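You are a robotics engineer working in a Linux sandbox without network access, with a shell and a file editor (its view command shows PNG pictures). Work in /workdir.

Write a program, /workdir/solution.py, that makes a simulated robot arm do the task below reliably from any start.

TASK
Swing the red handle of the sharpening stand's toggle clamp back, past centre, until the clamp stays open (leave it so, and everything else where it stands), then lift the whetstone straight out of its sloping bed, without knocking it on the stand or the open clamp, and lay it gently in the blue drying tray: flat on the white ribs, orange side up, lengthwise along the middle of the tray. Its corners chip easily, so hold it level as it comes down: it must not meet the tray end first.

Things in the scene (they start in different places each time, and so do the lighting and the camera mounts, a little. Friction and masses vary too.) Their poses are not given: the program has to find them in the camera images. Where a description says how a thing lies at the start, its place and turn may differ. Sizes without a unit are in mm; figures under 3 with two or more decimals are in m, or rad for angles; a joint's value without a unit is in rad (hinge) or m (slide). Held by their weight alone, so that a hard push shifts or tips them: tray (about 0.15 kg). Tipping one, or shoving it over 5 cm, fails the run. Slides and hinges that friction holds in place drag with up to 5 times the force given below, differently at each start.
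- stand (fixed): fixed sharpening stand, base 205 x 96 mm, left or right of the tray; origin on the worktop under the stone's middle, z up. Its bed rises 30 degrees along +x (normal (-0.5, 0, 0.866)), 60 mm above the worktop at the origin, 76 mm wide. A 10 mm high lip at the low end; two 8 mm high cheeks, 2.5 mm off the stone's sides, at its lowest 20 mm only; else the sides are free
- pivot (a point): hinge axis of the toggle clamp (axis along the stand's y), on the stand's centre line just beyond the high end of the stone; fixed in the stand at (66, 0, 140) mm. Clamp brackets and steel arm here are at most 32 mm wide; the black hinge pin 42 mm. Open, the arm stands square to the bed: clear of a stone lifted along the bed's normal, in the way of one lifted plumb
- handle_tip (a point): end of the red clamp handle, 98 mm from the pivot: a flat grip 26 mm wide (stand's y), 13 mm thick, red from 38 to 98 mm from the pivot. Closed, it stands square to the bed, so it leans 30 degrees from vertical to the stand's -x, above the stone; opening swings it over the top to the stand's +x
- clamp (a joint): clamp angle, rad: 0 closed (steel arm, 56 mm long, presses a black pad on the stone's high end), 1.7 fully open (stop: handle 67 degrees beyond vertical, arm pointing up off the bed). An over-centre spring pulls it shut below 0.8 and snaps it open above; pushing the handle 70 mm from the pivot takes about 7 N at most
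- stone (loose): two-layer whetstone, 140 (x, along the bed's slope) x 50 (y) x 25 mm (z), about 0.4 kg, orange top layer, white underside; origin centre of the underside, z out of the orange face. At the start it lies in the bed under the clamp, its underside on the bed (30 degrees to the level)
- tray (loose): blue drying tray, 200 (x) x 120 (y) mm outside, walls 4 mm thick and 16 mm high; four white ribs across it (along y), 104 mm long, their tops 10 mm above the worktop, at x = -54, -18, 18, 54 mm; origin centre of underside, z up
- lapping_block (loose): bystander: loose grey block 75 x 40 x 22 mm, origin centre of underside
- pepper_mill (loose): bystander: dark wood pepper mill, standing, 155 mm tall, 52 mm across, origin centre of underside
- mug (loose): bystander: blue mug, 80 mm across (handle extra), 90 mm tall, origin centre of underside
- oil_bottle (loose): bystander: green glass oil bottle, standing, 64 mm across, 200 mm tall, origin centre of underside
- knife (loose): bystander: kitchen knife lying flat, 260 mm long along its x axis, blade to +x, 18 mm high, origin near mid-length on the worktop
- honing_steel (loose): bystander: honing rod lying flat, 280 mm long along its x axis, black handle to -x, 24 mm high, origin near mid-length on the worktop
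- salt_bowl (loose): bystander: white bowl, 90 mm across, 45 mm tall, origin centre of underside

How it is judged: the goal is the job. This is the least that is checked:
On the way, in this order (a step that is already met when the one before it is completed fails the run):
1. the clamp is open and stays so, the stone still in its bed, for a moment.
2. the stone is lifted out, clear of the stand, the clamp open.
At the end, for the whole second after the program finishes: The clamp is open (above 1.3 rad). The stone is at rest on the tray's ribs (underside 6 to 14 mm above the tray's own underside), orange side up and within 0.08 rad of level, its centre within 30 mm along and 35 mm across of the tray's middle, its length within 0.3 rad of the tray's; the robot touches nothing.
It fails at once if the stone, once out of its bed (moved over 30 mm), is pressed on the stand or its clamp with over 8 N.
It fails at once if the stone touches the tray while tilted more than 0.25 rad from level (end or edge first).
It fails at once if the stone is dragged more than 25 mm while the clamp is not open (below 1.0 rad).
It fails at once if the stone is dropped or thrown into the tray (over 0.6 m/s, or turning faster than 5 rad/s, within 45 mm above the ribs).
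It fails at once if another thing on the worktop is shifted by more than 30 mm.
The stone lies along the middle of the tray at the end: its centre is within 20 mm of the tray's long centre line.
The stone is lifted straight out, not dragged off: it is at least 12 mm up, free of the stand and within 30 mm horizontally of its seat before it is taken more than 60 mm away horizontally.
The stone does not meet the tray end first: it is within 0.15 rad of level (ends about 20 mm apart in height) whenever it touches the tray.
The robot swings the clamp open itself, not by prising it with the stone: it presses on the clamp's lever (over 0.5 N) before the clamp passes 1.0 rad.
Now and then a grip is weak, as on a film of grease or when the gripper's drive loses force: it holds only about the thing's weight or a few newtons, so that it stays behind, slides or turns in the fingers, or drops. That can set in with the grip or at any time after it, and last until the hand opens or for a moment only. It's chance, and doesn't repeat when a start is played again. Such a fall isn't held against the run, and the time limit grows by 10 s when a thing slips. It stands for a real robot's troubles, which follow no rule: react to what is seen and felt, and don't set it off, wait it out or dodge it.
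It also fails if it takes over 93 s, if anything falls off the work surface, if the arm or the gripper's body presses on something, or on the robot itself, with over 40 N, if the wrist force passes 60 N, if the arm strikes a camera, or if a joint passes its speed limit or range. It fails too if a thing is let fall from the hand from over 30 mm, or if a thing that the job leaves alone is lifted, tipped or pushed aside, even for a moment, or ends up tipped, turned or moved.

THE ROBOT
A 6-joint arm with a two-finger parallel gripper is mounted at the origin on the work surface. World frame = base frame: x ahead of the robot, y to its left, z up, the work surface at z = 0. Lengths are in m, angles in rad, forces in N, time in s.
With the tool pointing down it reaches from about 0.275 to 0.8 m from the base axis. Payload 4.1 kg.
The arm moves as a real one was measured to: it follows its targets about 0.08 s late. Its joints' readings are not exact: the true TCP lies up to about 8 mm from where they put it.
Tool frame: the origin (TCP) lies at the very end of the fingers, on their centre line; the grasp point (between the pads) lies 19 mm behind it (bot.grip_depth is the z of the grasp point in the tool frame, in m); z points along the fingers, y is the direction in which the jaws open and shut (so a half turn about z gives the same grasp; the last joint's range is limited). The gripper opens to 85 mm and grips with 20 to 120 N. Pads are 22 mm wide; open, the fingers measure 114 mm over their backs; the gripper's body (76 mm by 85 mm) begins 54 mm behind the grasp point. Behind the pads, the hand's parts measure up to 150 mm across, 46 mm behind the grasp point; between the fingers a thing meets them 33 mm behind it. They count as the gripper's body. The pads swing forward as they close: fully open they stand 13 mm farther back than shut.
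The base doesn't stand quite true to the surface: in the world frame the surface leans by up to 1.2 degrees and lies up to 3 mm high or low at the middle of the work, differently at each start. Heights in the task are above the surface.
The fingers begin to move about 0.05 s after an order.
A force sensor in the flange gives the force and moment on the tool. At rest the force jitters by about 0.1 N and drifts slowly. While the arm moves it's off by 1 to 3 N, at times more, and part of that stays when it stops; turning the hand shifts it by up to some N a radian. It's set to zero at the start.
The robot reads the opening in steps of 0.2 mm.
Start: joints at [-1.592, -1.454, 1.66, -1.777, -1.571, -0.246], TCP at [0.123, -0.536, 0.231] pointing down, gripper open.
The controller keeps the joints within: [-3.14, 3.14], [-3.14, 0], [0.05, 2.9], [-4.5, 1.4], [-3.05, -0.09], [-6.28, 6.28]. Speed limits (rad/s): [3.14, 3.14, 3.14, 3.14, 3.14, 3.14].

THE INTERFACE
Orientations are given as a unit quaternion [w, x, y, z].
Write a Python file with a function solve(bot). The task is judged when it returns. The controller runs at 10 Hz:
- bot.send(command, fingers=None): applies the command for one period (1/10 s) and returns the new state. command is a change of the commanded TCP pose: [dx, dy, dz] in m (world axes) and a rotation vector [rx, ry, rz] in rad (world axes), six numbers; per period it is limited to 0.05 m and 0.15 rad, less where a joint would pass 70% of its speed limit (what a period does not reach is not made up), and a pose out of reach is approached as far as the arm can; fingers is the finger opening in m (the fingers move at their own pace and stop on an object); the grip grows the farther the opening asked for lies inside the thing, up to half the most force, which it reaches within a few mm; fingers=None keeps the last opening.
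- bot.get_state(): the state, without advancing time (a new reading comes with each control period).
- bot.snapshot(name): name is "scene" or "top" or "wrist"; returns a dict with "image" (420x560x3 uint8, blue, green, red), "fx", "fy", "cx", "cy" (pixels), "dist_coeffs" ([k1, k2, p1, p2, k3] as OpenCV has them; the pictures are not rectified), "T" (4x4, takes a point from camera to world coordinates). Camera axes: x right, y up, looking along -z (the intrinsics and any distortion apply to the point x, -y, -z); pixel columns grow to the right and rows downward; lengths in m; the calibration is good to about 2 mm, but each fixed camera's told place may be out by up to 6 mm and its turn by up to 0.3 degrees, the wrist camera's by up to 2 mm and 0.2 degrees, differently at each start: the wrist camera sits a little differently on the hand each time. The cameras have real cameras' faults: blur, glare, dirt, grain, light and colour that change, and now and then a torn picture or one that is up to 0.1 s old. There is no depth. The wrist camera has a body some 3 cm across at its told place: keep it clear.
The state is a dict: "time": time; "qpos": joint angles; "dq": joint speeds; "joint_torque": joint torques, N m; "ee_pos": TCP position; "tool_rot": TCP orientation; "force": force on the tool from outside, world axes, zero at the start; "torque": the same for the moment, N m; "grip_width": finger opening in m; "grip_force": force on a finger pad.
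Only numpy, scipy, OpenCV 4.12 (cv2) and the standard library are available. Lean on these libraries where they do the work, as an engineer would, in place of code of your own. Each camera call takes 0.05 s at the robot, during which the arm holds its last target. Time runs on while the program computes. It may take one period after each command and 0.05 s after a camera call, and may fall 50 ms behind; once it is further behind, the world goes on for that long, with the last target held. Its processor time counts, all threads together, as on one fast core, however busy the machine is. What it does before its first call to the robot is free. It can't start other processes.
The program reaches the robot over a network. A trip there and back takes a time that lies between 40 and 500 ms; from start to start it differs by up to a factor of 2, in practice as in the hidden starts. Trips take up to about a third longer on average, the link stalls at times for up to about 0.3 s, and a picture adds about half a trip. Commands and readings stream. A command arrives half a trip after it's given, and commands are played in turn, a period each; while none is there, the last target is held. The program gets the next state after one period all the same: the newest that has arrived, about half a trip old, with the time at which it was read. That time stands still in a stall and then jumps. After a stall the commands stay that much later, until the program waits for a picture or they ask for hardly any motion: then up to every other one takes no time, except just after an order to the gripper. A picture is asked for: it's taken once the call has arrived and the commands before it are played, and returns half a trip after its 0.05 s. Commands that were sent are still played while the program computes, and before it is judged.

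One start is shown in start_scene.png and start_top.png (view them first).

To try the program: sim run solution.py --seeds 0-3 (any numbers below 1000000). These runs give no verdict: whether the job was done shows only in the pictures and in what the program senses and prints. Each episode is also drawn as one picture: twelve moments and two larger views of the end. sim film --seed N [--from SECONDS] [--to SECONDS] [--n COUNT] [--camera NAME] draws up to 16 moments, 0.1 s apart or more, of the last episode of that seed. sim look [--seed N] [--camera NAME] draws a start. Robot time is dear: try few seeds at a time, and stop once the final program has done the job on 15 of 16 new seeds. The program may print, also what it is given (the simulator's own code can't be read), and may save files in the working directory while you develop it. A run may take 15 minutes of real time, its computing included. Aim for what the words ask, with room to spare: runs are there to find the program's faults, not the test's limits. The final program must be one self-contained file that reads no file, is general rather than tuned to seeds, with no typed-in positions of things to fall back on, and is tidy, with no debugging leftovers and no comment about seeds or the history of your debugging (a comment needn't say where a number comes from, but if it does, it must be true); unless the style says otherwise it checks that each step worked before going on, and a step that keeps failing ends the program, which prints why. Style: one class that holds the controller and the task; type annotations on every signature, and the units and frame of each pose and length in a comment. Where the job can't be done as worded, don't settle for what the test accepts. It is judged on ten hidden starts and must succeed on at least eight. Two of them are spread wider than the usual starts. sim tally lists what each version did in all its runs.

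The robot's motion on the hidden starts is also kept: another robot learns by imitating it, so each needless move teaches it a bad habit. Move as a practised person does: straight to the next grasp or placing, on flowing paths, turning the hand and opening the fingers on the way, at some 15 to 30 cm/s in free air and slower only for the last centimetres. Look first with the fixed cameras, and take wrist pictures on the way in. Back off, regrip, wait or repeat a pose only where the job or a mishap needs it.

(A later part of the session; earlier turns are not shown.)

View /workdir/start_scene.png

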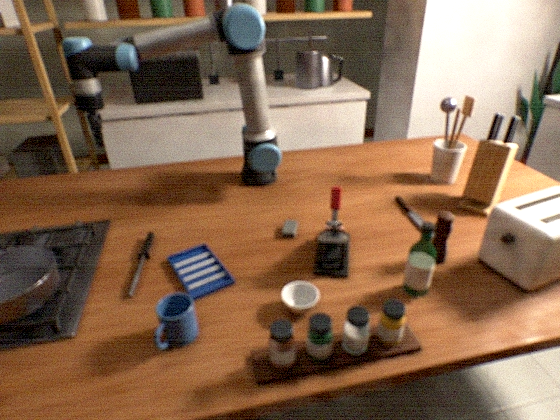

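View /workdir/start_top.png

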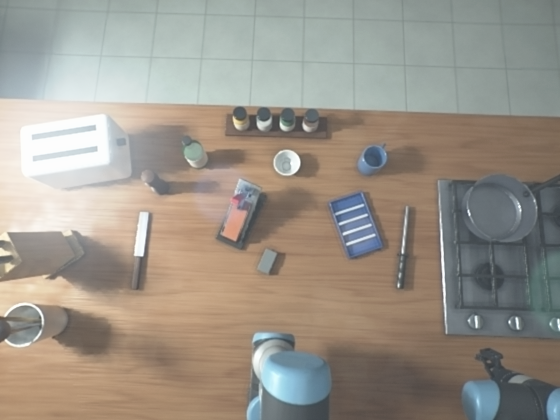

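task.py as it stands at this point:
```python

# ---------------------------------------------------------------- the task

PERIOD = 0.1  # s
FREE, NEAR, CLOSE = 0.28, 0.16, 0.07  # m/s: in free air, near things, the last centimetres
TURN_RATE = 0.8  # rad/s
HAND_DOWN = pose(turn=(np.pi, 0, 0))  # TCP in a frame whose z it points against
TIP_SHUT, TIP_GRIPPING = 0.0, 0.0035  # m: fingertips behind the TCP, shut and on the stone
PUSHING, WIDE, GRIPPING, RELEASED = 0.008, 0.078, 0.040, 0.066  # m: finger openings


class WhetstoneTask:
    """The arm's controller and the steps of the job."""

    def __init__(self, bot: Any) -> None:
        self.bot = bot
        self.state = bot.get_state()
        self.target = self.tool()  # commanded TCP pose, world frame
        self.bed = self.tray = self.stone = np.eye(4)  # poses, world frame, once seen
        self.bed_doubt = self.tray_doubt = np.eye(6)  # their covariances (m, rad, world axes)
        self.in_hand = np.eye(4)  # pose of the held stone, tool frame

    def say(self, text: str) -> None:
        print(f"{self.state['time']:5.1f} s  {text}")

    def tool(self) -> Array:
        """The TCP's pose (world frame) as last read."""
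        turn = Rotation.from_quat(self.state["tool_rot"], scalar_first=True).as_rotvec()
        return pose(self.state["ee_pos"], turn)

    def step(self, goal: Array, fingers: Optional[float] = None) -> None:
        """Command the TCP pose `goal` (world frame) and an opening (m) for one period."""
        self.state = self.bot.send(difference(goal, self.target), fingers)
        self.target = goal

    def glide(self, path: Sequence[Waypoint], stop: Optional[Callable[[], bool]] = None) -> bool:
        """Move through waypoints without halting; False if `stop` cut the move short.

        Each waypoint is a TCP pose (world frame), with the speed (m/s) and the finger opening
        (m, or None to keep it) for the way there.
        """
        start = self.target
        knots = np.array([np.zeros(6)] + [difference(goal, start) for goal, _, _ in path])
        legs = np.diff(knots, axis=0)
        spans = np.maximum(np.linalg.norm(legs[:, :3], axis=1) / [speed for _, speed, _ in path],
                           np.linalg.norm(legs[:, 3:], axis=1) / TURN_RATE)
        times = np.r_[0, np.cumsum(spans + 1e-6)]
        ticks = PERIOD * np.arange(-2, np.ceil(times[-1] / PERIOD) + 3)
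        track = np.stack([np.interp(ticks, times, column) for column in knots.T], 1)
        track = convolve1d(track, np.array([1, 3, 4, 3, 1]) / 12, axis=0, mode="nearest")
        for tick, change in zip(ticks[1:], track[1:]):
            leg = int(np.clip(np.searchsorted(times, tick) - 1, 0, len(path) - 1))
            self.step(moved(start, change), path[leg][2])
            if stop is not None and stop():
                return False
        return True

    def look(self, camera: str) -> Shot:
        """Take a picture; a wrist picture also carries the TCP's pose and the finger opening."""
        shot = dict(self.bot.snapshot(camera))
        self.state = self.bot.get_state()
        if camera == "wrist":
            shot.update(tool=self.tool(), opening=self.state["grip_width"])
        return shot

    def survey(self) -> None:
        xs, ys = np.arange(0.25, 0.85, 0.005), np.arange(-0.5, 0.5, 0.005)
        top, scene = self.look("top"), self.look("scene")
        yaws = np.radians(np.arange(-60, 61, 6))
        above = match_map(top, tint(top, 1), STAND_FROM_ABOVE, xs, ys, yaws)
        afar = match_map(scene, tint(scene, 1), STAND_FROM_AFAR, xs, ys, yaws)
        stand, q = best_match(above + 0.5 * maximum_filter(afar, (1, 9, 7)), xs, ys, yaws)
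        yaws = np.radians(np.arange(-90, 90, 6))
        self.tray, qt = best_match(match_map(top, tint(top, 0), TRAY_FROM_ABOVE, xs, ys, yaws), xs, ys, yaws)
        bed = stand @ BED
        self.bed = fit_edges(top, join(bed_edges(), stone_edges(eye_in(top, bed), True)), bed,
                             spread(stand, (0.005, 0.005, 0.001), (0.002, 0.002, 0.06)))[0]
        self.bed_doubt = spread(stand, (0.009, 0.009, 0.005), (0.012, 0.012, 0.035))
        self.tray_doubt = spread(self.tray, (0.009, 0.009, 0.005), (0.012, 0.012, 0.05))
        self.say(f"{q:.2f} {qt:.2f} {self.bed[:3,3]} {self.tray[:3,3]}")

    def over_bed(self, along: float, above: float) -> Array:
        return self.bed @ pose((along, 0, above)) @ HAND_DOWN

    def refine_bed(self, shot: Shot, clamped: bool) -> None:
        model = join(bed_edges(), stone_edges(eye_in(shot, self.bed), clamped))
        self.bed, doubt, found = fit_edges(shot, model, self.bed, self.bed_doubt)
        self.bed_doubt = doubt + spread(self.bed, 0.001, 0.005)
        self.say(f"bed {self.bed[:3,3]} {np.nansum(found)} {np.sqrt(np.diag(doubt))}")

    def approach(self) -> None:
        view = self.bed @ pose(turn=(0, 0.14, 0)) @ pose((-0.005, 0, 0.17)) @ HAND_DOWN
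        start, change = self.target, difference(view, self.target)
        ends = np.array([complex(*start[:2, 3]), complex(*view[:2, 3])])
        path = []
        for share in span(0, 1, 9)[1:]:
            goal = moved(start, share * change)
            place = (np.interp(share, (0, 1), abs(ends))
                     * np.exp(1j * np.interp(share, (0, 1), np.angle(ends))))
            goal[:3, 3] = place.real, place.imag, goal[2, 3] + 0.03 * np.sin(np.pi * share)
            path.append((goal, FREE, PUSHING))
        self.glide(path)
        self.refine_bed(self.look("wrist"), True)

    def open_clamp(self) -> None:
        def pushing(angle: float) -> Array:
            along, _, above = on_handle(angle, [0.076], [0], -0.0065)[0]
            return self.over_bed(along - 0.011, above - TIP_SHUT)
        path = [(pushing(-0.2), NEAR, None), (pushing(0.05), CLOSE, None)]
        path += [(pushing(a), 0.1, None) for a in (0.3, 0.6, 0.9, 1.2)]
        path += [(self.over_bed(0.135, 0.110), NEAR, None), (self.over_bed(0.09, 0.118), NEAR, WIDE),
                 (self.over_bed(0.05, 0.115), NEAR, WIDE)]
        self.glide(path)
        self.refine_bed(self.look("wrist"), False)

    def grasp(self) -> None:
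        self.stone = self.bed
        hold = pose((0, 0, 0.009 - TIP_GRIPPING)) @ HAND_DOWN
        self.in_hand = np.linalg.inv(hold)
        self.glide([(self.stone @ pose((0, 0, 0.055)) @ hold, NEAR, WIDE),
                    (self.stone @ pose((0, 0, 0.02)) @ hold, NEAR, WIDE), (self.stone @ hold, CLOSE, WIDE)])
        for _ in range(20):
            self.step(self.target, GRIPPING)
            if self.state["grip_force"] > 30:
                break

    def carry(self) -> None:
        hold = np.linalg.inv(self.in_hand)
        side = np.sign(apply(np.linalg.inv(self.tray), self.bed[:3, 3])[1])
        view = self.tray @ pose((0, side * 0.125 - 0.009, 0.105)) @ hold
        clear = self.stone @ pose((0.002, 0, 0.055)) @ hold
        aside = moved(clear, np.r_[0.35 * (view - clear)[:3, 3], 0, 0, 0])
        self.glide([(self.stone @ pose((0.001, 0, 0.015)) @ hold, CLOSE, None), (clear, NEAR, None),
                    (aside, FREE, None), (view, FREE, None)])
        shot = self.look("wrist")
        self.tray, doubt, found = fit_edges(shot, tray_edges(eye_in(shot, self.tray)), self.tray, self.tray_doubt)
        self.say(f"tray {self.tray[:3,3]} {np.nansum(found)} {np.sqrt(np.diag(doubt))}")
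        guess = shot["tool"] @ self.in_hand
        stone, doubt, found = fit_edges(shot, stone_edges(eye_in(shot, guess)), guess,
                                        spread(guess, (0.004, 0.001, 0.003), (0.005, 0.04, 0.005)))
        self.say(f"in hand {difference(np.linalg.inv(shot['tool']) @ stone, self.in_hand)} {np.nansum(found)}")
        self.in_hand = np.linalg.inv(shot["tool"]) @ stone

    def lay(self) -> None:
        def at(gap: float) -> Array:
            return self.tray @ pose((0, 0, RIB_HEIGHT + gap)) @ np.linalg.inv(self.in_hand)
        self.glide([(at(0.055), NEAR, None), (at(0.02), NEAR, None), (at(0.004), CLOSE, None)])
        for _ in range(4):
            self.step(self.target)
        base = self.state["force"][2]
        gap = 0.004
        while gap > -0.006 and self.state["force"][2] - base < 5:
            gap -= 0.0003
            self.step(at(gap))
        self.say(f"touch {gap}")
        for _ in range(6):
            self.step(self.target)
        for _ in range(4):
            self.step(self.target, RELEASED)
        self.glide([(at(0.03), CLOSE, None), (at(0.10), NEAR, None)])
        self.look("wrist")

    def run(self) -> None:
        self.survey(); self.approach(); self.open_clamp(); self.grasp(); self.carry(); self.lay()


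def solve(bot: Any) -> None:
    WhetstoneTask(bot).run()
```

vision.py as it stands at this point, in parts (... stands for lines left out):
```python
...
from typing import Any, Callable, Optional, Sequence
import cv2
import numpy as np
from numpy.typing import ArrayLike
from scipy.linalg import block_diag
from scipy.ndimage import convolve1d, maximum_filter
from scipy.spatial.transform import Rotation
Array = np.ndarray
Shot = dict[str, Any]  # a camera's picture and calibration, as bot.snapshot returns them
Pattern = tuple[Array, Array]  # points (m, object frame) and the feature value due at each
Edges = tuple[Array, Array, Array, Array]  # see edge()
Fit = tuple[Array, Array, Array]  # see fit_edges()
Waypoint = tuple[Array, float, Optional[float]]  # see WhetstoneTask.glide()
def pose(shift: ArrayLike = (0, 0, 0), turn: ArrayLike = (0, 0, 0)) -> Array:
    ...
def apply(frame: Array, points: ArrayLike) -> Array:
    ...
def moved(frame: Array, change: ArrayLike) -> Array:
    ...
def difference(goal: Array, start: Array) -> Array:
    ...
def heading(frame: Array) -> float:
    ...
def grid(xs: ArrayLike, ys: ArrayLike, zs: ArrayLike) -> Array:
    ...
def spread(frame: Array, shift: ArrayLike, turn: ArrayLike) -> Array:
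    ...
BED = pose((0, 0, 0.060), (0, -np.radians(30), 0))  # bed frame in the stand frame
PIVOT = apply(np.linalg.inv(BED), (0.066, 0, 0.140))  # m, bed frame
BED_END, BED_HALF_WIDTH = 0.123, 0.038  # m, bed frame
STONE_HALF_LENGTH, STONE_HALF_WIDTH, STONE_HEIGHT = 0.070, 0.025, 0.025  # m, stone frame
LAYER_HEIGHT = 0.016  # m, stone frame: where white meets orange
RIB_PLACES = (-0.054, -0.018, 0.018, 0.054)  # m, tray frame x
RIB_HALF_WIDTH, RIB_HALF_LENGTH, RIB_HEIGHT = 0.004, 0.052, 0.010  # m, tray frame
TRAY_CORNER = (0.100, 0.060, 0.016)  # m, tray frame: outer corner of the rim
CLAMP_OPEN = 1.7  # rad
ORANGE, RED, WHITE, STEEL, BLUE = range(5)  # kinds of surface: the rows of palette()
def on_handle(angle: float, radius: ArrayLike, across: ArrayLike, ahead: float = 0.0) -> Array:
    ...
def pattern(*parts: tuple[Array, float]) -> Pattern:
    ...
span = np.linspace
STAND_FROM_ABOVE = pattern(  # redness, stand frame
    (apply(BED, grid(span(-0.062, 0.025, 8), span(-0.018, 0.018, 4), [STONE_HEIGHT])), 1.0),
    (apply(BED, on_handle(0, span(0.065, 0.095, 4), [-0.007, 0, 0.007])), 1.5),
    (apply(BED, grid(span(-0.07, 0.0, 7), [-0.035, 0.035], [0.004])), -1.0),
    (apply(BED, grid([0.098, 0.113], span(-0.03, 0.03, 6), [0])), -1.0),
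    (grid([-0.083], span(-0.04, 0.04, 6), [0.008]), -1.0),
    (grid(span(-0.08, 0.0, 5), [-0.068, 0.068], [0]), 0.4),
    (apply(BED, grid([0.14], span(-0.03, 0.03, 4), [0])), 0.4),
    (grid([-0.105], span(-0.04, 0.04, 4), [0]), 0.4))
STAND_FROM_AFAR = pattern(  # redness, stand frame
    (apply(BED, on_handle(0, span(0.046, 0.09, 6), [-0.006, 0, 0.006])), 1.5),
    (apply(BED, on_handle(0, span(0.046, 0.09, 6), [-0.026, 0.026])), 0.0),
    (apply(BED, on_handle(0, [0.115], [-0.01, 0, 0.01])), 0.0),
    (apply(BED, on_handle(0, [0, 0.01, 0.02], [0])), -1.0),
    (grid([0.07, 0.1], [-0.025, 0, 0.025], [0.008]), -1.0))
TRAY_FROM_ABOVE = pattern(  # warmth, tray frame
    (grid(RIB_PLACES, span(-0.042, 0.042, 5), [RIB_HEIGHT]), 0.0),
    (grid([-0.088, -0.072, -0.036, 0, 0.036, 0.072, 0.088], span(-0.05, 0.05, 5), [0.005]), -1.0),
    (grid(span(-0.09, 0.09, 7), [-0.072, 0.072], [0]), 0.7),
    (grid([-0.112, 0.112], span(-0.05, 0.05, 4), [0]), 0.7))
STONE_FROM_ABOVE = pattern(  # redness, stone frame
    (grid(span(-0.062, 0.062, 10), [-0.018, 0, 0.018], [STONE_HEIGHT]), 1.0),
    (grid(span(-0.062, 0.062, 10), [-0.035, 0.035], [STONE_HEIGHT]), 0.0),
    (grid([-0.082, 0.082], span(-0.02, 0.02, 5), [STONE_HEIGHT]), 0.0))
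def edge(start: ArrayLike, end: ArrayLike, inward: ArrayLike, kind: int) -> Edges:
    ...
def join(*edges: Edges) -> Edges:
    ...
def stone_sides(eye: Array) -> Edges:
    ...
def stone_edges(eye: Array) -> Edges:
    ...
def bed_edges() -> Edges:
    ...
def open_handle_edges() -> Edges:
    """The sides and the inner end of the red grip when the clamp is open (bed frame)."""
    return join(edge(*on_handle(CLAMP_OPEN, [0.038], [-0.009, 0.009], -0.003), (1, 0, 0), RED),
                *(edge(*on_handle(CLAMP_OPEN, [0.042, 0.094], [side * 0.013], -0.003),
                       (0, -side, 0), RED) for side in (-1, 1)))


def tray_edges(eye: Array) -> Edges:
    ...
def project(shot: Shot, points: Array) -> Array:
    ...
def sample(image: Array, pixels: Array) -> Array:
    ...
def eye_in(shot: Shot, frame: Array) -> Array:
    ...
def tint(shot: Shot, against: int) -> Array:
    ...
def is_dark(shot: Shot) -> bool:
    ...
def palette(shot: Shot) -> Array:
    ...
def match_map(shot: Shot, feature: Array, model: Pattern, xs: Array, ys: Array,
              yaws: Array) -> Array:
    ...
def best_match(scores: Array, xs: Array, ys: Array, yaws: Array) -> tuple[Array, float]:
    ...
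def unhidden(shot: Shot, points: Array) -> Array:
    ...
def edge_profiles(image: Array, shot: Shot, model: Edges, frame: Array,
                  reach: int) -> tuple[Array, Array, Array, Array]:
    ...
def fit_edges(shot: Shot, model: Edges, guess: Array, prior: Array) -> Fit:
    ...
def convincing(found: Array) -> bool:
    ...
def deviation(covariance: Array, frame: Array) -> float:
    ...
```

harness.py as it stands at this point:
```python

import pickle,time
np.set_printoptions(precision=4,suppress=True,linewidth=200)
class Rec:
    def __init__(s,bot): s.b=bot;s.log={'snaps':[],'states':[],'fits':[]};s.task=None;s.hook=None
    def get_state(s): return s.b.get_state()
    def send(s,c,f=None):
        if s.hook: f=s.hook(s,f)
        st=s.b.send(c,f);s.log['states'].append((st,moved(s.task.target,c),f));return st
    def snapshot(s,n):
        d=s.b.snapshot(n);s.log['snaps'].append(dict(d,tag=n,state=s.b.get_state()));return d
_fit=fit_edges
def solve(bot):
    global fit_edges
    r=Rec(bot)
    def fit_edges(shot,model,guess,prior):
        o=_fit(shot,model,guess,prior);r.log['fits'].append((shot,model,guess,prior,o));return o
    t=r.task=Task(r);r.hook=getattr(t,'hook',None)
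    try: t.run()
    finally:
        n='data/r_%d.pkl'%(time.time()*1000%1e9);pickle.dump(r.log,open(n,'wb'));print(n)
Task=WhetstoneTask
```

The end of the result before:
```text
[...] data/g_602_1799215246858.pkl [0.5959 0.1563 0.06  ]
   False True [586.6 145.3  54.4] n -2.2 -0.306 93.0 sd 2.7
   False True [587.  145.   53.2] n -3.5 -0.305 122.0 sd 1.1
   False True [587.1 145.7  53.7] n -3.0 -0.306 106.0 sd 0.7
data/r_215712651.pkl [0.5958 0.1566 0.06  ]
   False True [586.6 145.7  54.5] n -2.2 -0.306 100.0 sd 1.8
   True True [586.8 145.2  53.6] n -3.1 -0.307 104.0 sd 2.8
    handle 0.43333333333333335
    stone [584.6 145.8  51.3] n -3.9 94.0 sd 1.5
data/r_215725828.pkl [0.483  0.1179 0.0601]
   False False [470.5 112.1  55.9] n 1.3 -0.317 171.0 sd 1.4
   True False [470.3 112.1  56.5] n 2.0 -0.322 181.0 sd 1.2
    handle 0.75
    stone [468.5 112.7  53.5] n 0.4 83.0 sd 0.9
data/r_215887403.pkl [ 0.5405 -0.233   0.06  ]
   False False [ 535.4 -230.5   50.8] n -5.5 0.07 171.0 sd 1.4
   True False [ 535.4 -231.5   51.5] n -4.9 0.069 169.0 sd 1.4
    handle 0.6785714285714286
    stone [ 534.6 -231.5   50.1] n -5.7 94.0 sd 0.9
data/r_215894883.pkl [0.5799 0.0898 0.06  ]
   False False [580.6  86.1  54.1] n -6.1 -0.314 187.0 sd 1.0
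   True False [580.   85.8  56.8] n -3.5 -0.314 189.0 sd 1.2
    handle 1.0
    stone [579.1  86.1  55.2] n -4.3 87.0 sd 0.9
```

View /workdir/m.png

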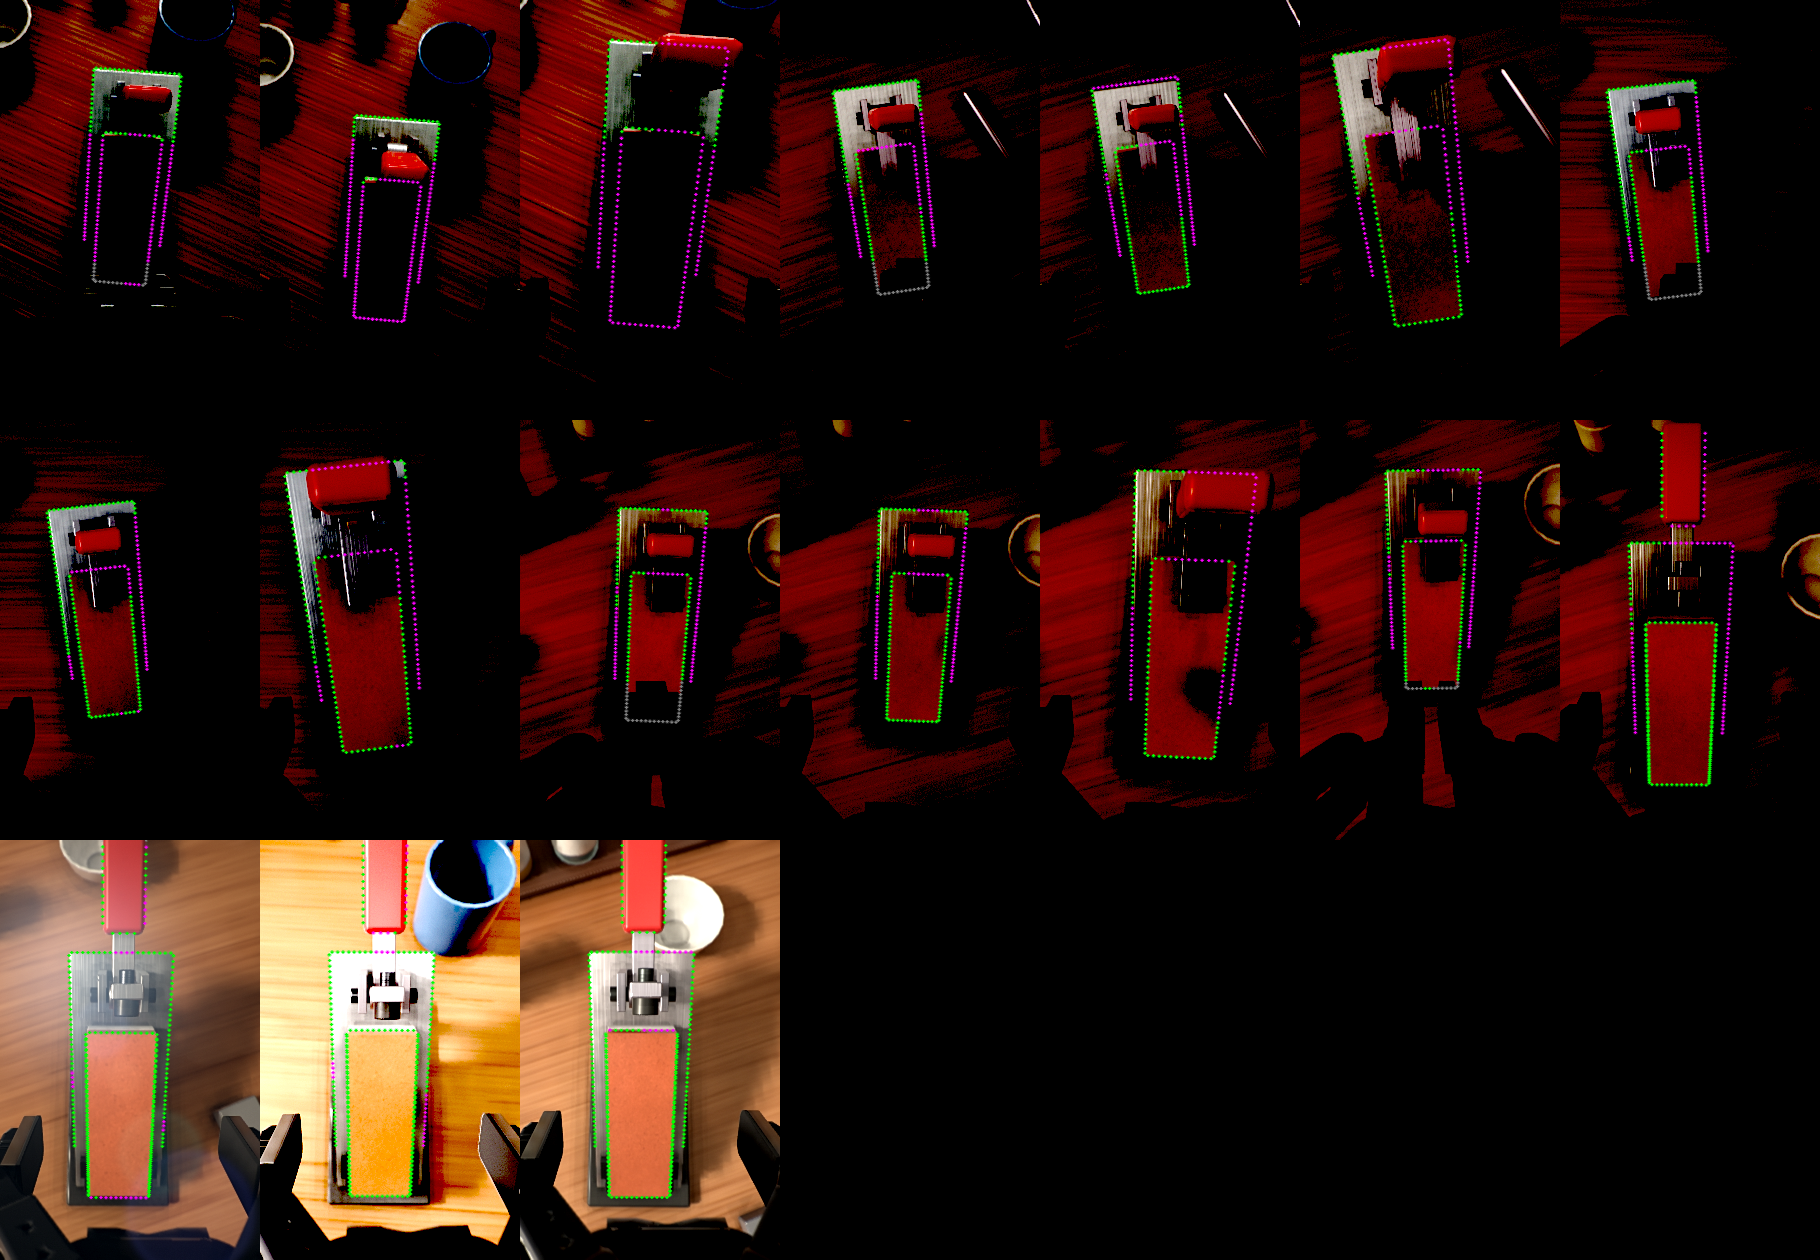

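```bash
cd /workdir; sed -i 's/LAYER_HEIGHT = 0.016  # .*/LAYER_HEIGHT = 0.018  # m, stone frame: where a flank seen at a slant stops looking orange/; s/\[side \* 0.013\], -0.003)/[side * 0.0125])/; s/\[-0.009, 0.009\], -0.003)/[-0.009, 0.009])/' vision.py
cat > task.py <<'E'

# ---------------------------------------------------------------- the job

PERIOD = 0.1  # s
FREE, NEAR, CLOSE = 0.28, 0.17, 0.07  # m/s: in free air, near things, the last centimetres
TURN_RATE = 0.8  # rad/s
CREEP_STEP, CREEP_LEAD = 0.0004, 0.0013  # m: per period, and ahead of the last reading
PUSHING, WIDE, GRIPPING, RELEASED = 0.008, 0.078, 0.040, 0.066  # m: finger openings
TIP_SETBACK = 0.0035  # m: fingertips behind the TCP at the stone's width
HAND_DOWN = pose(turn=(np.pi, 0, 0))  # the tool frame in a frame whose z it points against
WORK_X, WORK_Y = np.arange(0.2, 0.85, 0.005), np.arange(-0.5, 0.5, 0.005)  # m, world frame
ANY_YAW = np.radians(np.arange(-90, 90, 6))  # rad: headings of a thing whose ends are alike
TRIES = 3


class GiveUp(Exception):
    """A step keeps failing; the message says why."""


class WhetstoneTask:
    """The arm's controller and the steps of the job."""

    def __init__(self, bot: Any) -> None:
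        self.bot = bot
        self.state = bot.get_state()
        self.target = self.tool()  # commanded TCP pose, world frame
        self.bed = self.tray = self.stone = np.eye(4)  # poses, world frame, set when seen
        self.bed_doubt = self.tray_doubt = self.stone_doubt = np.eye(6)  # their covariances
        self.top_error = np.zeros(6)  # m, rad, world axes: wrist minus top camera's estimates
        self.in_hand = np.eye(4)  # pose of the held stone, tool frame
        self.gap_doubt = 0.0  # m: standard deviation of the held stone's height over the ribs
        self.lost_at = np.zeros(3)  # m, world frame: the TCP when the stone was last felt

    # ------------------------------------------------------------ controller

    def say(self, text: str) -> None:
        """Report progress."""
        print(f"{self.state['time']:5.1f} s  {text}")

    def tool(self) -> Array:
        """The TCP's pose (world frame) as last read."""
        turn = Rotation.from_quat(self.state["tool_rot"], scalar_first=True).as_rotvec()
        return pose(self.state["ee_pos"], turn)

    def step(self, goal: Array, fingers: Optional[float] = None) -> None:
        """Command the TCP pose `goal` (world frame) and an opening (m) for one period."""
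        self.state = self.bot.send(difference(goal, self.target), fingers)
        self.target = goal

    def glide(self, path: Sequence[Waypoint], stop: Optional[Callable[[], bool]] = None) -> bool:
        """Move past waypoints without halting; False if `stop` cut the move short.

        Each waypoint is a TCP pose (world frame), with the speed (m/s) and the finger opening
        (m, or None to keep it) for the way there.
        """
        start = self.target
        knots = np.array([np.zeros(6)] + [difference(goal, start) for goal, _, _ in path])
        legs = np.diff(knots, axis=0)
        spans = np.maximum(np.linalg.norm(legs[:, :3], axis=1) / [speed for _, speed, _ in path],
                           np.linalg.norm(legs[:, 3:], axis=1) / TURN_RATE)
        times = np.r_[0, np.cumsum(spans + 1e-6)]
        ticks = PERIOD * np.arange(-2, np.ceil(times[-1] / PERIOD) + 3)
        track = np.stack([np.interp(ticks, times, column) for column in knots.T], 1)
        track = convolve1d(track, np.array([1, 3, 4, 3, 1]) / 12, axis=0, mode="nearest")
        for tick, change in zip(ticks[1:], track[1:]):
            leg = int(np.clip(np.searchsorted(times, tick) - 1, 0, len(path) - 1))
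            self.step(moved(start, change), path[leg][2])
            if stop is not None and stop():
                return False
        return True

    def arc_to(self, goal: Array, fingers: float) -> list[Waypoint]:
        """A free-air path around the base to the TCP pose `goal` (world frame)."""
        change = difference(goal, self.target)
        ends = np.array([complex(*self.target[:2, 3]), complex(*goal[:2, 3])])
        path = []
        for share in span(0, 1, 9)[1:]:
            via = moved(self.target, share * change)
            radius, bearing = (np.interp(share, (0, 1), v) for v in (abs(ends), np.angle(ends)))
            via[:2, 3] = radius * np.cos(bearing), radius * np.sin(bearing)
            via[2, 3] += 0.05 * abs(ends[1] - ends[0]) * np.sin(np.pi * share)
            path.append((via, FREE, fingers))
        return path

    def force_guard(self, limit: float) -> Callable[[], bool]:
        """A test of whether the force on the tool has changed by `limit` (N) from now."""
        before = self.state["force"].copy()
        return lambda: bool(np.linalg.norm(self.state["force"] - before) > limit)

    def empty_handed(self) -> bool:
        """Whether the fingers have closed past the stone's width."""
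        if self.state["grip_width"] < 2 * STONE_HALF_WIDTH - 0.005:
            return True
        self.lost_at = self.state["ee_pos"].copy()
        return False

    def look(self, camera: str) -> Shot:
        """Take a picture; a wrist picture also carries the TCP's pose and the finger opening."""
        shot = dict(self.bot.snapshot(camera))
        self.state = self.bot.get_state()
        if camera == "wrist":
            shot.update(tool=self.tool(), opening=self.state["grip_width"])
        if np.linalg.norm(self.state["ee_pos"] - self.target[:3, 3]) > 0.004:
            self.target = self.tool()  # the controller cut a command short
        return shot

    # ------------------------------------------------------------ finding the stand and tray

    def survey(self) -> None:
        """Find the stand and the tray with the fixed cameras."""
        yaws = np.radians(np.arange(-72, 73, 6))
        for _ in range(TRIES):
            top, scene = self.look("top"), self.look("scene")
            above = match_map(top, tint(top, 1), STAND_FROM_ABOVE, WORK_X, WORK_Y, yaws)
            afar = match_map(scene, tint(scene, 1), STAND_FROM_AFAR, WORK_X, WORK_Y, yaws)
            both = (2 * above + maximum_filter(afar, (1, 9, 7))) / 3
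            stand, stand_score = best_match(both, WORK_X, WORK_Y, yaws)
            trays = match_map(top, tint(top, 0), TRAY_FROM_ABOVE, WORK_X, WORK_Y, ANY_YAW)
            self.tray, tray_score = best_match(trays, WORK_X, WORK_Y, ANY_YAW)
            if min(stand_score, tray_score) > 0.58:
                break
        else:
            raise GiveUp("the fixed cameras do not show both the stand and the tray")
        bed, nearly = stand @ BED, spread(stand, (0.005, 0.005, 0.001), (0.002, 0.002, 0.05))
        self.bed = fit_edges(top, join(bed_edges(), stone_edges(eye_in(top, bed))), bed, nearly)[0]
        self.bed_doubt = spread(stand, (0.009, 0.009, 0.006), (0.012, 0.012, 0.035))
        self.tray_doubt = spread(self.tray, (0.007, 0.007, 0.006), (0.012, 0.012, 0.05))
        self.say(f"stand at {stand[:2, 3].round(3)} (match {stand_score:.2f}), "
                 f"tray at {self.tray[:2, 3].round(3)} (match {tray_score:.2f})")

    def over_bed(self, along: float, above: float) -> Array:
        """TCP pose (world frame) square to the bed, at x = along, z = above (m, bed frame)."""
        return self.bed @ pose((along, 0, above)) @ HAND_DOWN

    def refit_bed(self, shot: Shot, model: Edges) -> Optional[Array]:
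        """Improve the bed's pose from a wrist picture; the edge points found, None if too few."""
        bed, doubt, found = fit_edges(shot, model, self.bed, self.bed_doubt)
        if np.nansum(found) < (28 if is_dark(shot) else 80):
            return None
        self.bed, self.bed_doubt = bed, doubt + spread(bed, 0.001, 0.005)
        return found

    def approach(self) -> None:
        """Bring the shut fingers up to the handle, and measure the stand from the wrist."""
        from_top = self.bed
        view = self.bed @ pose(turn=(0, 0.14, 0)) @ pose((-0.005, 0, 0.17)) @ HAND_DOWN
        self.glide(self.arc_to(view, PUSHING))
        for _ in range(TRIES):
            shot = self.look("wrist")
            model = join(bed_edges(), stone_edges(eye_in(shot, self.bed)))
            if self.refit_bed(shot, model) is not None:
                self.top_error[:2] = difference(self.bed, from_top)[:2]
                self.tray = moved(self.tray, self.top_error)
                return
        raise GiveUp("the wrist camera does not show the stand")

    # ------------------------------------------------------------ the clamp

    def pushing(self, angle: float) -> Array:
        """TCP pose (world frame) at which the fingertips meet the handle at clamp `angle`."""
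        along, _, above = on_handle(angle, [0.078], [0], -0.0065)[0]
        return self.over_bed(along - 0.011, above)

    def stone_view(self) -> Array:
        """TCP pose (world frame) from which both the open handle and the seated stone show."""
        return self.over_bed(0.05, 0.115)

    def open_clamp(self) -> None:
        """Push the handle past centre, come back over the stone, and see that it stays open."""
        for last in (1.2, 1.45, 1.55):  # rad
            push = [(self.pushing(-0.2), NEAR, PUSHING), (self.pushing(0.05), CLOSE, None)]
            push += [(self.pushing(angle), 0.11, None) for angle in span(0.3, last, 4)]
            back = [(self.over_bed(0.14, 0.108), NEAR, None),
                    (self.over_bed(0.095, 0.118), NEAR, WIDE), (self.stone_view(), NEAR, WIDE)]
            if not self.glide(push + back, self.force_guard(38)):
                self.glide([(self.tool() @ pose((-0.01, 0, -0.04)), NEAR, None)])
                raise GiveUp("the handle does not give way")
            if self.see_clamp_open():
                self.say("the clamp is open")
                return
            self.say("the clamp has not stayed open")
        raise GiveUp("the clamp does not stay open")

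    def see_clamp_open(self) -> bool:
        """Whether the handle lies at its open stop; also measures the stone in its bed."""
        for _ in range(2):
            shot = self.look("wrist")
            eye = eye_in(shot, self.bed)
            self.refit_bed(shot, join(bed_edges(), stone_sides(eye)))
            handle = fit_edges(shot, open_handle_edges(), self.bed, spread(self.bed, 0.0015, 0.004))
            if np.nansum(handle[2]) >= 12:
                seat = self.bed @ pose((-0.0015, 0, 0))  # set free, the stone slides to the lip
                doubt = self.bed_doubt + spread(seat, (0.002, 0.001, 0), (0, 0, 0.01))
                self.stone, self.stone_doubt, _ = fit_edges(shot, stone_edges(eye), seat, doubt)
                return True
        return False

    # ------------------------------------------------------------ the stone

    def seated(self, stone: Array) -> bool:
        """Whether a stone at this pose (world frame) is in its bed."""
        return bool(np.linalg.norm(stone[:3, 3] - self.bed[:3, 3]) < 0.03)

    def grasp(self) -> bool:
        """Take the stone by its sides, at its middle; whether the grip is firm."""
        clearance = 0.007 if self.seated(self.stone) else 0.010  # m, under the fingertips
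        clearance += min(deviation(self.stone_doubt, self.stone), 0.003)
        hold = pose((0, 0, clearance - TIP_SETBACK)) @ HAND_DOWN  # the TCP in the stone frame
        self.in_hand = np.linalg.inv(hold)
        path = [(self.stone @ pose((0, 0, height)) @ hold, speed, WIDE)
                for height, speed in ((0.05, NEAR), (0.018, NEAR), (0, CLOSE))]
        self.lost_at = self.stone[:3, 3]
        if not self.glide(path, self.force_guard(12)):
            self.say("the fingers met something on the way down")
            self.glide([(path[0][0], NEAR, None)])
            return False
        for _ in range(TRIES):
            for _ in range(16):
                self.step(self.target, GRIPPING)
                if self.empty_handed():
                    self.say("the fingers closed on nothing")
                    return False
                if self.state["grip_force"] > 30:
                    return True
            self.say(f"the grip is weak ({self.state['grip_force']:.0f} N): gripping again")
            for _ in range(4):
                self.step(self.target, RELEASED)
        return False

    def over_tray(self, gap: float, aside: float = 0.0) -> Array:
        """TCP pose (world frame) with the stone level, `gap` over the ribs, at y = aside (m)."""
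        return self.tray @ pose((0, aside, RIB_HEIGHT + gap)) @ np.linalg.inv(self.in_hand)

    def carry(self) -> bool:
        """Lift the stone straight out and level it on the way to the tray; whether it came."""
        hold = np.linalg.inv(self.in_hand)
        if self.tray[:3, 0] @ self.stone[:3, 0] < 0:
            self.tray = self.tray @ pose(turn=(0, 0, np.pi))
        across = apply(np.linalg.inv(self.tray), [self.stone[:3, 3], self.bed[:3, 3]])[:, 1]
        side = np.sign(across[0] if abs(across[0]) > TRAY_CORNER[1] else across[1])
        view = self.over_tray(0.10, side * 0.125 - 0.009)  # the tray shows beside the stone
        clear = self.stone @ pose((0.002, 0, 0.055)) @ hold
        way = np.r_[(view - clear)[:3, 3], 0, 0, 0]
        path = [(self.stone @ pose((0.001, 0, 0.015)) @ hold, CLOSE, None), (clear, NEAR, None)]
        passes = np.linalg.norm(span(clear[:2, 3], view[:2, 3], 20) - self.bed[:2, 3], axis=1).min()
        if self.seated(self.stone):  # level it only once it is off the bed
            path.append((moved(clear, way * min(1, 0.08 / np.linalg.norm(way))), FREE, None))
        else:
            height = 0.24 if passes < 0.13 else view[2, 3]
            path += [(moved(end, (0, 0, height - end[2, 3], 0, 0, 0)), FREE, None)
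                     for end in (clear, view)]
        if not self.glide(path + [(view, FREE, None)], self.empty_handed):
            return False
        return self.sight_tray(side)

    def sight_tray(self, side: float) -> bool:
        """Measure the tray and how the stone lies in the hand; whether it is still held."""
        for _ in range(TRIES + 1):
            shot = self.look("wrist")
            if self.empty_handed():
                return False
            tray, doubt, found = fit_edges(shot, tray_edges(eye_in(shot, self.tray)), self.tray,
                                           self.tray_doubt)
            if np.nansum(found) < 45:
                continue
            self.tray, self.tray_doubt = tray, doubt + spread(tray, 0.003, 0.01)
            turned, held_doubt = self.sight_held_stone(shot)
            self.gap_doubt = float(np.hypot(deviation(doubt, tray), held_doubt))
            if turned < 0.08:
                return True
            self.say(f"the stone has turned {turned:.2f} rad in the fingers: levelling it")
            if not self.glide([(self.over_tray(0.10, side * 0.125 - 0.009), NEAR, None)],
                              self.empty_handed):
                return False
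        raise GiveUp("the tray does not show, or the stone will not stay level")

    def sight_held_stone(self, shot: Shot) -> tuple[float, float]:
        """Update in_hand; returns the stone's turn (rad) and the doubt (m) about its height."""
        guess = shot["tool"] @ self.in_hand
        model = stone_edges(eye_in(shot, guess))
        stone, doubt, found = fit_edges(shot, model, guess,
                                        spread(guess, (0.003, 0.001, 0.003), (0.004, 0.02, 0.004)))
        if np.nanmean(found) < 0.75:  # it may have slipped
            starts = [guess @ pose((0, 0, -0.005), (0, pitch, 0)) for pitch in span(-0.6, 0.6, 7)]
            fits = [fit_edges(shot, stone_edges(eye_in(shot, start)), start,
                              spread(start, (0.01, 0.001, 0.006), (0.01, 0.1, 0.01)))
                    for start in starts]
            best = max(fits, key=lambda fit: np.nansum(fit[2]))
            if convincing(best[2]) and np.nansum(best[2]) > np.nansum(found) + 8:
                stone, doubt, found = best
        if not convincing(found):
            self.say("the held stone does not show well: going by feel")
            return 0.0, 0.004
        self.in_hand = np.linalg.inv(shot["tool"]) @ stone
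        return float(np.linalg.norm(difference(stone, guess)[3:])), deviation(doubt, stone)

    def lay(self) -> bool:
        """Lower the stone until the ribs are felt, and let go; whether it got there."""
        hanging = self.state["force"][2]  # N
        gap = 2 * self.gap_doubt
        path = [(self.over_tray(0.05), FREE, None), (self.over_tray(0.02), NEAR, None),
                (self.over_tray(gap + 0.006), CLOSE, None), (self.over_tray(gap), CLOSE / 3, None)]
        self.glide(path, lambda: self.empty_handed() or self.state["force"][2] > hanging + 6)

        # The arm is stiff and its readings come late, so the target never leads them by much.
        rest = self.over_tray(0)[2, 3]
        while self.state["force"][2] < hanging + 3.5 and not self.empty_handed():
            if self.target[2, 3] < rest - 0.006 - 3 * self.gap_doubt:
                raise GiveUp("the stone does not meet the ribs")
            lead = self.state["ee_pos"][2] - self.target[2, 3]
            drop = np.clip(CREEP_LEAD - lead, 0, CREEP_STEP)
            self.step(moved(self.target, (0, 0, -drop, 0, 0, 0)))
        if self.empty_handed():
            return False
        self.say(f"touched down {1000 * (self.state['ee_pos'][2] - rest):+.1f} mm from where due")
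        self.step(self.tool(), RELEASED)
        self.step(self.target)
        self.glide([(moved(self.target, (0, 0, height, 0, 0, 0)), speed, None)
                    for height, speed in ((0.02, CLOSE), (0.09, FREE))])
        return True

    def in_place(self) -> bool:
        """Whether the stone as last seen lies flat along the middle of the tray."""
        relative = np.linalg.inv(self.tray) @ self.stone
        x, y, z = relative[:3, 3]
        skew = np.arcsin(abs(np.sin(heading(relative))))
        self.say(f"stone in the tray: {1000 * x:+.0f} mm along, {1000 * y:+.0f} mm across, "
                 f"{1000 * z:.0f} mm up, turned {skew:.2f} rad, "
                 f"tilted {np.arccos(min(relative[2, 2], 1)):.2f} rad")
        return bool(abs(x) < 0.02 and abs(y) < 0.012 and abs(z - RIB_HEIGHT) < 0.006
                    and skew < 0.15 and relative[2, 2] > np.cos(0.06))

    def refit_tray(self, shot: Shot) -> None:
        """Update the tray's pose if it shows in a wrist picture: a fall may have shifted it."""
        model = tray_edges(eye_in(shot, self.tray))
        tray, _, found = fit_edges(shot, model, self.tray, self.tray_doubt)
        if np.nansum(found) > (50 if is_dark(shot) else 90):
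            self.tray = tray

    def see_laid(self) -> bool:
        """Whether the picture from over the tray shows the stone in place."""
        for _ in range(2):
            shot = self.look("wrist")
            self.refit_tray(shot)
            due = self.tray @ pose((0, 0, RIB_HEIGHT))
            if self.refit_stone(shot, due, spread(due, (0.005, 0.005, 0.002), (0.015, 0.015, 0.04))):
                return self.in_place()
            # Too dark for the stone itself, which still hides the middle of the white ribs.
            ribs = apply(self.tray, grid(RIB_PLACES[1:], [-0.04, -0.012, 0.012, 0.04], [RIB_HEIGHT]))
            green = sample(shot["image"][..., 1], project(shot, ribs.reshape(3, 4, 3))).mean(0)
            if is_dark(shot) and green[1:3].max() < 0.5 * green[[0, 3]].min():
                self.say("the stone covers the middle of the ribs")
                return True
        return False

    # ------------------------------------------------------------ after a slip

    def refit_stone(self, shot: Shot, guess: Array, doubt: Array) -> bool:
        """Take the stone's pose from a picture if it shows near `guess` (world frame)."""
        stone, doubt, found = fit_edges(shot, stone_edges(eye_in(shot, guess)), guess, doubt)
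        if convincing(found):
            self.stone, self.stone_doubt = stone, doubt
        return convincing(found)

    def spot_stone(self, shot: Shot) -> bool:
        """Search a picture for the stone lying orange side up near where it was lost."""
        xs, ys = (centre + np.arange(-0.2, 0.2, 0.005) for centre in self.lost_at[:2])
        scores = match_map(shot, tint(shot, 1), STONE_FROM_ABOVE, xs, ys, ANY_YAW)
        for _ in range(4):
            guess, _ = best_match(scores, xs, ys, ANY_YAW)
            guess[2, 3] = self.tray[2, 3] + 0.005
            for tilt in (0.02, 0.15):
                if self.refit_stone(shot, guess, spread(guess, 0.008, (tilt, tilt, 0.06))):
                    return True
            scores[:, np.hypot(xs[:, None] - guess[0, 3], ys - guess[1, 3]) < 0.03] = -1
        return False

    def find_stone(self) -> None:
        """Open the hand, find where the stone has got to, and look at it from above."""
        self.say("looking for the stone")
        self.tray_doubt = spread(self.tray, (0.007, 0.007, 0.004), (0.01, 0.01, 0.05))
        from_seat = np.linalg.norm(self.lost_at - self.bed[:3, 3])
        if from_seat < 0.09:
            self.glide([(self.stone_view(), NEAR, WIDE)])
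            shot = self.look("wrist")
            for shift, turn in ((0.003, 0.02), (0.012, 0.12)):
                if self.refit_stone(shot, self.bed, spread(self.bed, shift, turn)):
                    return
            if is_dark(shot) and from_seat < 0.03:
                self.stone, self.stone_doubt = self.bed, self.bed_doubt
                return
        upright = pose(turn=(0, 0, heading(self.tray))) @ HAND_DOWN
        lookout = moved(upright, np.r_[self.lost_at[:2], 0.24, 0, 0, 0])
        rise = moved(self.target, (0, 0, max(0.2 - self.target[2, 3], 0), 0, 0, 0))
        self.glide([(rise, FREE, WIDE), (lookout, FREE, WIDE)])
        shot = self.look("wrist")
        self.refit_tray(shot)
        if not self.spot_stone(shot):
            bearing = np.arctan2(self.lost_at[1], self.lost_at[0])
            self.glide(self.arc_to(pose(turn=(0, 0, -0.9 * np.sign(bearing))) @ lookout, WIDE))
            if not self.spot_stone(self.look("top")):
                raise GiveUp("the stone is nowhere to be seen orange side up")
            self.stone = moved(self.stone, self.top_error)
            self.glide(self.arc_to(lookout, WIDE))
        if self.stone[:2, 0] @ self.stone[:2, 3] < 0:
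            self.stone = self.stone @ pose(turn=(0, 0, np.pi))
        self.glide([(self.stone @ pose((0, 0, 0.1)) @ HAND_DOWN, FREE, WIDE)])
        shot = self.look("wrist")
        self.refit_tray(shot)
        self.refit_stone(shot, self.stone, self.stone_doubt + spread(self.stone, 0.004, 0.03))

    # ------------------------------------------------------------ the whole

    def run(self) -> None:
        """Do the job, taking the stone up again if it slips."""
        self.survey()
        self.approach()
        self.open_clamp()
        for _ in range(TRIES + 1):
            if self.grasp() and self.carry() and self.lay() and self.see_laid():
                return
            self.find_stone()
            if self.in_place():
                return
        raise GiveUp("the stone keeps slipping")


def solve(bot: Any) -> None:
    """Run the job on `bot` and print how it ended."""
    task = WhetstoneTask(bot)
    try:
        task.run()
        task.say("done")
    except GiveUp as reason:
        task.say(f"stopped: {reason}")
E
cat > build.sh <<'E'
cat vision.py task.py > solution.py; cat solution.py harness.py $1 > dev.py
E
sed -i "s/    try: t.run()/    try: t.run();t.say('done')\n    except GiveUp as e: t.say('STOPPED %s'%e)/" harness.py
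sh build.sh; sim run dev.py --seeds 0,1,21,39 | grep -v drawn
```

```text
seed 0: ran (24.97 s, 0.53 s of it while the program computed)
  peaks (forces smoothed over 0.04 s; joint_speed as a share of its limit): {'wrist_N': 23.9, 'joint_speed': 0.42}
  printed:
      0.8 s  stand at [0.405 0.27 ] (match 0.90), tray at [ 0.42 -0.09] (match 0.97)
      8.9 s  the clamp is open
     12.0 s  looking for the stone
     13.5 s  stone in the tray: +61 mm along, +350 mm across, 61 mm up, turned 0.58 rad, tilted 0.51 rad
     21.7 s  touched down -2.1 mm from where due
     23.5 s  stone in the tray: +1 mm along, -0 mm across, 10 mm up, turned 0.00 rad, tilted 0.00 rad
     23.5 s  done
    data/r_216319428.pkl
seed 1: ran (20.92 s, 0.8 s of it while the program computed)
  peaks (forces smoothed over 0.04 s; joint_speed as a share of its limit): {'wrist_N': 13.1, 'joint_speed': 0.4}
  printed:
      1.0 s  stand at [ 0.54 -0.27] (match 0.85), tray at [0.555 0.17 ] (match 0.96)
      7.9 s  the clamp is open
     17.4 s  touched down -3.2 mm from where due
     19.4 s  stone in the tray: -2 mm along, +1 mm across, 11 mm up, turned 0.00 rad, tilted 0.01 rad
     19.4 s  done
    data/r_216303499.pkl
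seed 21: ran (17.8 s, 0.39 s of it while the program computed)
  peaks (forces smoothed over 0.04 s; joint_speed as a share of its limit): {'wrist_N': 13.84, 'joint_speed': 0.38}
  printed:
      1.1 s  stand at [0.595 0.16 ] (match 0.88), tray at [ 0.585 -0.22 ] (match 0.96)
      9.4 s  the clamp is open
     16.3 s  STOPPED the tray does not show, or the stone will not stay level
    data/r_216295297.pkl
seed 39: ran (18.12 s, 0.46 s of it while the program computed)
  peaks (forces smoothed over 0.04 s; joint_speed as a share of its limit): {'wrist_N': 22.78, 'joint_speed': 0.35}
  printed:
      0.8 s  stand at [ 0.445 -0.13 ] (match 0.82), tray at [0.445 0.255] (match 0.96)
      7.2 s  the clamp is open
     14.8 s  touched down -1.3 mm from where due
     16.6 s  stone in the tray: -3 mm along, +2 mm across, 10 mm up, turned 0.00 rad, tilted 0.00 rad
     16.6 s  done
    data/r_216295657.pkl
4 run
```

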